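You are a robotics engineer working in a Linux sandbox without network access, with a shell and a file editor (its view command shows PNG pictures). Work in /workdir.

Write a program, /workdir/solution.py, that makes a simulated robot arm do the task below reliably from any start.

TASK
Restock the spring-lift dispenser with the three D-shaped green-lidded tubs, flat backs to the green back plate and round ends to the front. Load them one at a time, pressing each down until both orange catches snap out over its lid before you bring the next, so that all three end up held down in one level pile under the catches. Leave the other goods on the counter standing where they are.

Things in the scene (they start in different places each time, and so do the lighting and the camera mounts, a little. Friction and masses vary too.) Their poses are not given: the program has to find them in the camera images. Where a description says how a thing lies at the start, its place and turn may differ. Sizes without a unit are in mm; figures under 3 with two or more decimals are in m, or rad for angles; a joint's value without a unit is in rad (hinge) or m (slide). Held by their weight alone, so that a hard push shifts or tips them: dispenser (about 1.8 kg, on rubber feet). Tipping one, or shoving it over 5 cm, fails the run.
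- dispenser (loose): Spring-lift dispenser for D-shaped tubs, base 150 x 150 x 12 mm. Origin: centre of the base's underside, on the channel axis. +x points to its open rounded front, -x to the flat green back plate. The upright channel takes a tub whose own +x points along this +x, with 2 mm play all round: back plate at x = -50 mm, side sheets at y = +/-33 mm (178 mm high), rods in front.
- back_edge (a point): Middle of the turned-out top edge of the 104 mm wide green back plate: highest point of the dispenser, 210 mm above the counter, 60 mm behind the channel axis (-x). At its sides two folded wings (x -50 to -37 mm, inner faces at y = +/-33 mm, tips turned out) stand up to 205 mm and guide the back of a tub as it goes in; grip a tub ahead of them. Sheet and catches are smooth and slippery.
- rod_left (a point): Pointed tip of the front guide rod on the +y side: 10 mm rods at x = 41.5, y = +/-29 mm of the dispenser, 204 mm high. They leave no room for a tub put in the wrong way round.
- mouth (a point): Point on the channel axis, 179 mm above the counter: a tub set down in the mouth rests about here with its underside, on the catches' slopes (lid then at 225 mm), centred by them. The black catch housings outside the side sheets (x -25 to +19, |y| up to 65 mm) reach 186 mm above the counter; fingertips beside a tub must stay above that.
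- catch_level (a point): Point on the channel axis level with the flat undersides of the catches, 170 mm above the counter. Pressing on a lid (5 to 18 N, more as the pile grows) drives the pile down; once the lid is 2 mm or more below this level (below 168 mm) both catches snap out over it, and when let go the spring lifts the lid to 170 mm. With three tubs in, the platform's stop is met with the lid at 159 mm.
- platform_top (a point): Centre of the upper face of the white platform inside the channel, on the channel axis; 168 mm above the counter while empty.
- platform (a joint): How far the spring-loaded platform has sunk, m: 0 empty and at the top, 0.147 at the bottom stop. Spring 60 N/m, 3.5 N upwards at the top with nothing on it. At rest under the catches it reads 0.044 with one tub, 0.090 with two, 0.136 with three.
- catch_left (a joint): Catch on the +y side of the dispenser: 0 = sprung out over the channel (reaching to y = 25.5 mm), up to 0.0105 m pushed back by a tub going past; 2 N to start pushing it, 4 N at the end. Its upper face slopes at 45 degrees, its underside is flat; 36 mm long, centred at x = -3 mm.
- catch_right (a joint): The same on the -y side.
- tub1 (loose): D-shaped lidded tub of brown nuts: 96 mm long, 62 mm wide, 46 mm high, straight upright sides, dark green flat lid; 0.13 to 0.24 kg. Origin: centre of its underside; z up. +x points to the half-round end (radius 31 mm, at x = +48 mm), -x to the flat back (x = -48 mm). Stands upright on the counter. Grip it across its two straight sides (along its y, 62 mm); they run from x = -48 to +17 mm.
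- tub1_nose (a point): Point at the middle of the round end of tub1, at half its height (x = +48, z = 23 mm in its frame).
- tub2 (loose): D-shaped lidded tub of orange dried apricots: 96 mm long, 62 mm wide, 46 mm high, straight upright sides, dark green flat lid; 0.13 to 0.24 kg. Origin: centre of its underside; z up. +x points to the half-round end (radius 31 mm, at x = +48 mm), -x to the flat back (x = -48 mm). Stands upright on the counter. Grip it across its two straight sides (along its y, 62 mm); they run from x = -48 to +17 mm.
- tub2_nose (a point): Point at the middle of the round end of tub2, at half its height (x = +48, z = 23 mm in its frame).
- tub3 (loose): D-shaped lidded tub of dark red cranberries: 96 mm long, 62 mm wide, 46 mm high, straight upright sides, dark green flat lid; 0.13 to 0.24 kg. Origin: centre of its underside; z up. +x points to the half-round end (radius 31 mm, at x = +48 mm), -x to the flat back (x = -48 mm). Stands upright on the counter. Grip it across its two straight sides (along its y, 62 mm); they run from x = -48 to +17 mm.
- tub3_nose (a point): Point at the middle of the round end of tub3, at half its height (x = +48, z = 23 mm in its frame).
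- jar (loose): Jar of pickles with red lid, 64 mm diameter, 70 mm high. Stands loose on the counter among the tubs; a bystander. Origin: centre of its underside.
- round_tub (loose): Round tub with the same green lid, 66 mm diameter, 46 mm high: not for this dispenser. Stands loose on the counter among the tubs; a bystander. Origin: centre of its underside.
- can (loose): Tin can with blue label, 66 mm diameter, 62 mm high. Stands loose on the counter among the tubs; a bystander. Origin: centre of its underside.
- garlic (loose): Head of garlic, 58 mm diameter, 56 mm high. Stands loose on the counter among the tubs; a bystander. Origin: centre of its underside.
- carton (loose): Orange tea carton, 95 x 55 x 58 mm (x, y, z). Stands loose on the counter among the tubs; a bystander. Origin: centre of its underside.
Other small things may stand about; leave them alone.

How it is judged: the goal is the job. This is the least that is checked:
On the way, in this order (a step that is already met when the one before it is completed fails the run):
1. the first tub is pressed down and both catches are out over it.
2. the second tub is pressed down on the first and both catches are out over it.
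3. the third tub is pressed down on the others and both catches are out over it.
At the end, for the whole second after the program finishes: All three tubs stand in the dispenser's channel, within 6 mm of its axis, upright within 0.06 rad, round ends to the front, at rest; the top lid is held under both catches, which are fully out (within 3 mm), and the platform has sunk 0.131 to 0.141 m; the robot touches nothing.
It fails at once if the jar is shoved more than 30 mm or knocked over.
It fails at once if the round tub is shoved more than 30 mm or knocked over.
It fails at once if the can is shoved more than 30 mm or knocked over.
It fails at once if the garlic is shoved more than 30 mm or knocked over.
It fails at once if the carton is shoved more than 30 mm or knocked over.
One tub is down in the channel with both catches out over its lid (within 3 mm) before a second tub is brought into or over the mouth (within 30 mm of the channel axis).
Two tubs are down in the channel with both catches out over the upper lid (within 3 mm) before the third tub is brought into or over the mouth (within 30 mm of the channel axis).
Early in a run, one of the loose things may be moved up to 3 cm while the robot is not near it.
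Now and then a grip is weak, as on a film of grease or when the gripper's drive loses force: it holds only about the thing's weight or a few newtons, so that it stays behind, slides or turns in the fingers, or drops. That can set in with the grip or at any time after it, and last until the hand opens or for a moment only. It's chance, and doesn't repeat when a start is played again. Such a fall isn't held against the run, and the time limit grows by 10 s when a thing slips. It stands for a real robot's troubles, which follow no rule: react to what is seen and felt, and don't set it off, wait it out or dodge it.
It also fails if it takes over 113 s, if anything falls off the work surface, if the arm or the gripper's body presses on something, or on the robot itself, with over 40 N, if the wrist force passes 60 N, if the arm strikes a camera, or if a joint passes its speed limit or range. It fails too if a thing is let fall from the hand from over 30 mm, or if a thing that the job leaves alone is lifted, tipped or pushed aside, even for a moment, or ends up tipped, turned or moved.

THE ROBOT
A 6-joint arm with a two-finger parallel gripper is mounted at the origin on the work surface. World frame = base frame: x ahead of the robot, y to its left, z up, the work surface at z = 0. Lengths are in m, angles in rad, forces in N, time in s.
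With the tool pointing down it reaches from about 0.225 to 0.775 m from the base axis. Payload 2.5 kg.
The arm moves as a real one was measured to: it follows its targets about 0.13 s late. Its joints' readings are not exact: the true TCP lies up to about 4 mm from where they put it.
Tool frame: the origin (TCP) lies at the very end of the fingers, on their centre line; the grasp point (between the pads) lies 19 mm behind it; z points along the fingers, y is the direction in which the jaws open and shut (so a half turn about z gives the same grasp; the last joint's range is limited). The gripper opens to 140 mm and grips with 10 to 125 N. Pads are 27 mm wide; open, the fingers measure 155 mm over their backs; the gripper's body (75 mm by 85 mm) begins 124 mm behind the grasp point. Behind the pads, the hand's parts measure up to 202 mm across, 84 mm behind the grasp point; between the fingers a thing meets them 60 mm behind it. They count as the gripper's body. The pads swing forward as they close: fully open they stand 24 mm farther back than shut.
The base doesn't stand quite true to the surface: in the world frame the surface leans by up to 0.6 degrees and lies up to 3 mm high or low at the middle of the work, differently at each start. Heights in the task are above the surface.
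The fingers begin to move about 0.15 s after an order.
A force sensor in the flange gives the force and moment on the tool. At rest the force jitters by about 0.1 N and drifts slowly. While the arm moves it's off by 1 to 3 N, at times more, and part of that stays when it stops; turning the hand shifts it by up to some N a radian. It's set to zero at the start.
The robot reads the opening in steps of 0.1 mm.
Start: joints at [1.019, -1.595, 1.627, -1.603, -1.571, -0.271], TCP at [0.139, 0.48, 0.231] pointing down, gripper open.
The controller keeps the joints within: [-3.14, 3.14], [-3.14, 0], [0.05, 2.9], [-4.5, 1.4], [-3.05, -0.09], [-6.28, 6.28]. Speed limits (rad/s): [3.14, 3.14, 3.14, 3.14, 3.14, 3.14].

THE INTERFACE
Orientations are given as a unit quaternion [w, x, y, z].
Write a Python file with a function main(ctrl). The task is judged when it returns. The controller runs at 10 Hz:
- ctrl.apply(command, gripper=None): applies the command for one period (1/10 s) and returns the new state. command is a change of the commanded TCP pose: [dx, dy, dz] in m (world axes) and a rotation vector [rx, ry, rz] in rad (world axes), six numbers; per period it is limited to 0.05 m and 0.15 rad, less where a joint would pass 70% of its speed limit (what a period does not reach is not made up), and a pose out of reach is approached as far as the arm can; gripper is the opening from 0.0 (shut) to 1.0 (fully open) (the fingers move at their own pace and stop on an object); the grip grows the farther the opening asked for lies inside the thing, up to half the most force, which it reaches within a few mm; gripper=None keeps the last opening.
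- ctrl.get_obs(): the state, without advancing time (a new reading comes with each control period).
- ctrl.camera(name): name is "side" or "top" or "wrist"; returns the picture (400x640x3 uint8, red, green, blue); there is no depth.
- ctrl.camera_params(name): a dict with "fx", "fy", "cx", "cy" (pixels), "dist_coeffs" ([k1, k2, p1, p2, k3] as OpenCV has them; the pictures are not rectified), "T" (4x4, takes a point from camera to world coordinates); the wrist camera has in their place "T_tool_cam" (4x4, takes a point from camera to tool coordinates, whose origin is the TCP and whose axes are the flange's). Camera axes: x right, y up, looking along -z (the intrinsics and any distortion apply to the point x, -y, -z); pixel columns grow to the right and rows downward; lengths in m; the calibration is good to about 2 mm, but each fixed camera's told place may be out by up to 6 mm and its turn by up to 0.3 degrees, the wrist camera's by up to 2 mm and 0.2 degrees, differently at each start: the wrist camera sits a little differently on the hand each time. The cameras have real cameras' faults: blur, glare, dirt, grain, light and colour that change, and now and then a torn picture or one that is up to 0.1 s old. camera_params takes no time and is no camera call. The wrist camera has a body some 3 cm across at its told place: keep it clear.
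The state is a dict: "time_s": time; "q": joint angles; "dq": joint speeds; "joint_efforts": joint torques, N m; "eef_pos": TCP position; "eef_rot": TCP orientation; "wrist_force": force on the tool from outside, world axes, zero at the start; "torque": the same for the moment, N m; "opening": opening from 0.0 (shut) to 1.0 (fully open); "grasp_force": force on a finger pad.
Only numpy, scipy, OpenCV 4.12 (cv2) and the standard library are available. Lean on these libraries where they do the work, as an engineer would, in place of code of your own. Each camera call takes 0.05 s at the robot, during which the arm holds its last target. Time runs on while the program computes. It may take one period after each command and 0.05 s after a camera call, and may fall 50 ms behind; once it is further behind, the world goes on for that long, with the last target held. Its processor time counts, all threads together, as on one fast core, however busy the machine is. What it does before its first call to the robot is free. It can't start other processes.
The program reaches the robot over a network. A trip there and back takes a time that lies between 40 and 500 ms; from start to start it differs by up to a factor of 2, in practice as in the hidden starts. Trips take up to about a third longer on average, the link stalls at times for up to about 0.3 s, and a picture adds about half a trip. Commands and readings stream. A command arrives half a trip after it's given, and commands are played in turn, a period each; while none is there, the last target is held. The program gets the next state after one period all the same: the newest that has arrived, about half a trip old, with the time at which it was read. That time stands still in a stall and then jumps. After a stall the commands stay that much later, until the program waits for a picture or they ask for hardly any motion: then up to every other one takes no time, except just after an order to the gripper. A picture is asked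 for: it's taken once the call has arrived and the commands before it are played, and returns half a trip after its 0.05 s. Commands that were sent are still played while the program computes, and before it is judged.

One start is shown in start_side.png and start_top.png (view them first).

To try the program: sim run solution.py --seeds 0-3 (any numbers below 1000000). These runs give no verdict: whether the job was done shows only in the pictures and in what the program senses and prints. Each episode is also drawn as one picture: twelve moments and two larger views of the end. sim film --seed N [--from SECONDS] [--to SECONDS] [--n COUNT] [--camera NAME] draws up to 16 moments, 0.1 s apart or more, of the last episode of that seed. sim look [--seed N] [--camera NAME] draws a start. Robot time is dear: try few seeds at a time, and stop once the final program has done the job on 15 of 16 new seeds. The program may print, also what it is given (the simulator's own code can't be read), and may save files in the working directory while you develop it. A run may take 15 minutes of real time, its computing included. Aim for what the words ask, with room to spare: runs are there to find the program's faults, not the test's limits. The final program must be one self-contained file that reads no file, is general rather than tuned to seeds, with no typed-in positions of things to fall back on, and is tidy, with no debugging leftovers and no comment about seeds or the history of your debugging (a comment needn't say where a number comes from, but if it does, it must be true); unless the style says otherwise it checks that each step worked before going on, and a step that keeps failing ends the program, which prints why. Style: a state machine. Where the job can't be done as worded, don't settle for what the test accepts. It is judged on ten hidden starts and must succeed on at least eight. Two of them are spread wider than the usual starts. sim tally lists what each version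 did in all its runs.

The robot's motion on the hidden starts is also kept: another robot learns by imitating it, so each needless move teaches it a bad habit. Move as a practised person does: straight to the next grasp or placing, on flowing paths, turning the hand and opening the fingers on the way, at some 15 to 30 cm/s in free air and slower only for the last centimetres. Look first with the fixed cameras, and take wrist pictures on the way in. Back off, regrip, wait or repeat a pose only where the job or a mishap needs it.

View /workdir/start_side.png

View /workdir/start_top.png

```bash
cd /workdir; ls -la; sim --help; sim run --help; sim look --help; sim film --help; nproc; python3 -V
```

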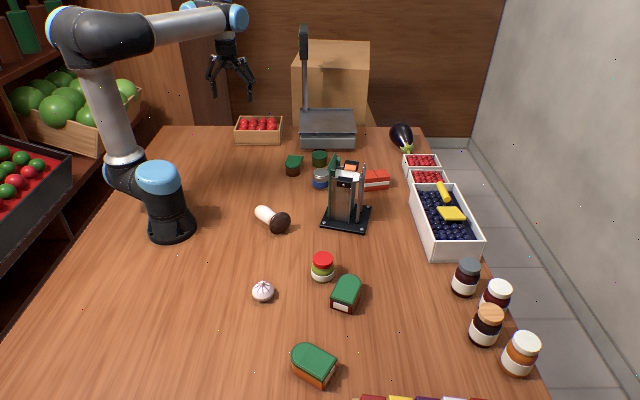

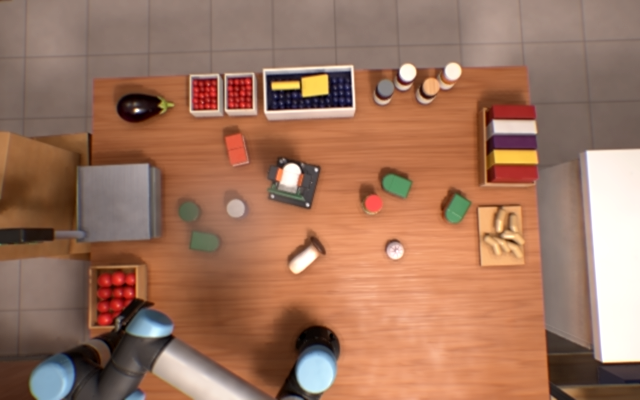

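```text
total 636
drwxr-xr-x  3 agent agent   4096 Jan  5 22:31 .
drwxr-xr-x 23 root  root    4096 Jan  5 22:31 ..
drwxr-xr-x  2 agent agent   4096 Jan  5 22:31 pics
-rw-r--r--  1 agent agent 366161 Jan  1  1970 start_side.png
-rw-r--r--  1 agent agent 270082 Jan  1  1970 start_top.png
usage: sim [-h] {run,look,film,tally} ...

positional arguments:
  {run,look,film,tally}

options:
  -h, --help            show this help message and exit
usage: sim run [-h] [--seeds SEEDS] [--film] program

positional arguments:
  program

options:
  -h, --help     show this help message and exit
  --seeds SEEDS
  --film
usage: sim look [-h] [--seed SEED] [--camera CAMERA]

options:
  -h, --help       show this help message and exit
  --seed SEED
  --camera CAMERA
usage: sim film [-h] [--seed SEED] [--from START] [--to STOP] [--n N]
                [--camera CAMERA]

options:
  -h, --help       show this help message and exit
  --seed SEED
  --from START
  --to STOP
  --n N
  --camera CAMERA
4
Python 3.13.15
```

```bash
cd /workdir; mkdir -p data; cat > probe.py <<'E'
import numpy as np, cv2, pickle, os, time
def main(ctrl):
    d={}
    for n in ('top','side','wrist'):
        d[n+'_p']=ctrl.camera_params(n)
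        d[n]=[ctrl.camera(n) for _ in range(2)]
        print(ctrl.get_obs()['time_s'])
    d['obs']=ctrl.get_obs()
    np.set_printoptions(precision=4,suppress=True)
    tag=int(abs(d['top_p']['T'][0][3])*1e7)%100000
    print(tag)
    for n in ('top','side','wrist'): print(n,d[n+'_p'])
    print(d['obs'])
    pickle.dump(d,open(f'data/start_{tag}.pkl','wb'))
E
time sim run probe.py --seeds 0-1; ls data pics; python3 -c "import cv2,scipy,matplotlib"
```

```text
seed 0: ran (3.47 s)
  peaks (forces smoothed over 0.04 s; joint_speed as a share of its limit): {'wrist_N': 0.02, 'joint_speed': 0.0}
  printed:
    0.625
    1.35
    2.0667
    40846
    top {'fx': 390.7, 'fy': 390.15, 'cx': 324.14, 'cy': 202.49, 'dist_coeffs': array([-0.0551,  0.0623, -0.0006,  0.0009, -0.0206]), 'T': array([[-0.0074,  0.9965, -0.083 ,  0.4041],
           [-1.    , -0.0076, -0.003 , -0.036 ],
           [-0.0036,  0.083 ,  0.9965,  1.3372],
           [ 0.    ,  0.    ,  0.    ,  1.    ]])}
    side {'fx': 386.4222222222222, 'fy': 386.5611111111111, 'cx': 321.1, 'cy': 199.57777777777778, 'dist_coeffs': array([ 0.0087, -0.0566, -0.0003,  0.0001,  0.0376]), 'T': array([[ 0.9996,  0.01  , -0.0259,  0.4755],
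           [-0.0269,  0.5806, -0.8138, -0.957 ],
           [ 0.0069,  0.8142,  0.5806,  0.8042],
           [ 0.    ,  0.    ,  0.    ,  1.    ]])}
    wrist {'fx': 493.69, 'fy': 493.69, 'cx': 316.42, 'cy': 177.2, 'dist_coeffs': array([0., 0., 0., 0., 0.]), 'T_tool_cam': array([[-0.0006,  0.9677,  0.2519,  0.0843],
           [ 1.    ,  0.0005,  0.0002, -0.015 ],
           [ 0.0001,  0.2519, -0.9677, -0.2242],
           [ 0.    ,  0.    ,  0.    ,  1.    ]])}
    {'time_s': 2.0667, 'q': array([ 1.0187, -1.5945,  1.6272, -1.6035, -1.5708, -0.2713]), 'dq': array([-0.0035, -0.0001, -0.0007, -0.0007,  0.0029,  0.0028]), 'joint_efforts': array([  0.035 , -22.845 , -23.7359,  -2.701 ,   0.0025,   0.06  ]), 'eef_pos': array([0.1385, 0.4804, 0.2312]), 'eef_rot': array([ 0.    ,  0.7991,  0.6012, -0.    ]), 'wrist_force': array([ 0.2459, -0.137 , -0.0998]), 'torque': array([ 0.0098, -0.0067, -0.0028]), 'grasp_force': 0.0, 'opening': 0.9999428571428571}
seed 1: ran (2.81 s)
  peaks (forces smoothed over 0.04 s; joint_speed as a share of its limit): {'wrist_N': 0.03, 'joint_speed': 0.0}
  printed:
    0.4333
    0.9333
    1.4417
    75801
    top {'fx': 390.7, 'fy': 390.15, 'cx': 324.14, 'cy': 202.49, 'dist_coeffs': array([-0.0551,  0.0623, -0.0006,  0.0009, -0.0206]), 'T': array([[-0.0201,  0.9963, -0.0841,  0.3976],
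           [-0.9998, -0.0202, -0.0004, -0.0173],
           [-0.0021,  0.0841,  0.9965,  1.3564],
           [ 0.    ,  0.    ,  0.    ,  1.    ]])}
    side {'fx': 386.4222222222222, 'fy': 386.5611111111111, 'cx': 321.1, 'cy': 199.57777777777778, 'dist_coeffs': array([ 0.0087, -0.0566, -0.0003,  0.0001,  0.0376]), 'T': array([[ 0.9984,  0.0534, -0.0197,  0.4817],
           [-0.0477,  0.5948, -0.8024, -0.9377],
           [-0.0311,  0.8021,  0.5964,  0.8217],
           [ 0.    ,  0.    ,  0.    ,  1.    ]])}
    wrist {'fx': 493.69, 'fy': 493.69, 'cx': 316.42, 'cy': 177.2, 'dist_coeffs': array([0., 0., 0., 0., 0.]), 'T_tool_cam': array([[-0.0006,  0.9677,  0.2519,  0.0843],
           [ 1.    ,  0.0005,  0.0002, -0.015 ],
           [ 0.0001,  0.2519, -0.9677, -0.2242],
           [ 0.    ,  0.    ,  0.    ,  1.    ]])}
    {'time_s': 1.4417, 'q': array([ 1.0187, -1.5945,  1.6272, -1.6035, -1.5708, -0.2713]), 'dq': array([-0.0015, -0.0027, -0.0023,  0.0013, -0.0025,  0.0021]), 'joint_efforts': array([ -0.2265, -22.303 , -23.6787,  -2.7658,   0.0107,   0.0074]), 'eef_pos': array([0.1386, 0.4804, 0.2312]), 'eef_rot': array([-0.    ,  0.7991,  0.6012, -0.    ]), 'wrist_force': array([-0.102 ,  0.0309,  0.1234]), 'torque': array([-0.0006,  0.0025, -0.0023]), 'grasp_force': 0.0, 'opening': 0.9999428571428571}
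2 run
data:
start_40846.pkl
start_75801.pkl

pics:

real	0m13.342s
user	0m0.048s
sys	0m0.016s
Traceback (most recent call last):
  File "<string>", line 1, in <module>
    import cv2,scipy,matplotlib
ModuleNotFoundError: No module named 'matplotlib'
```

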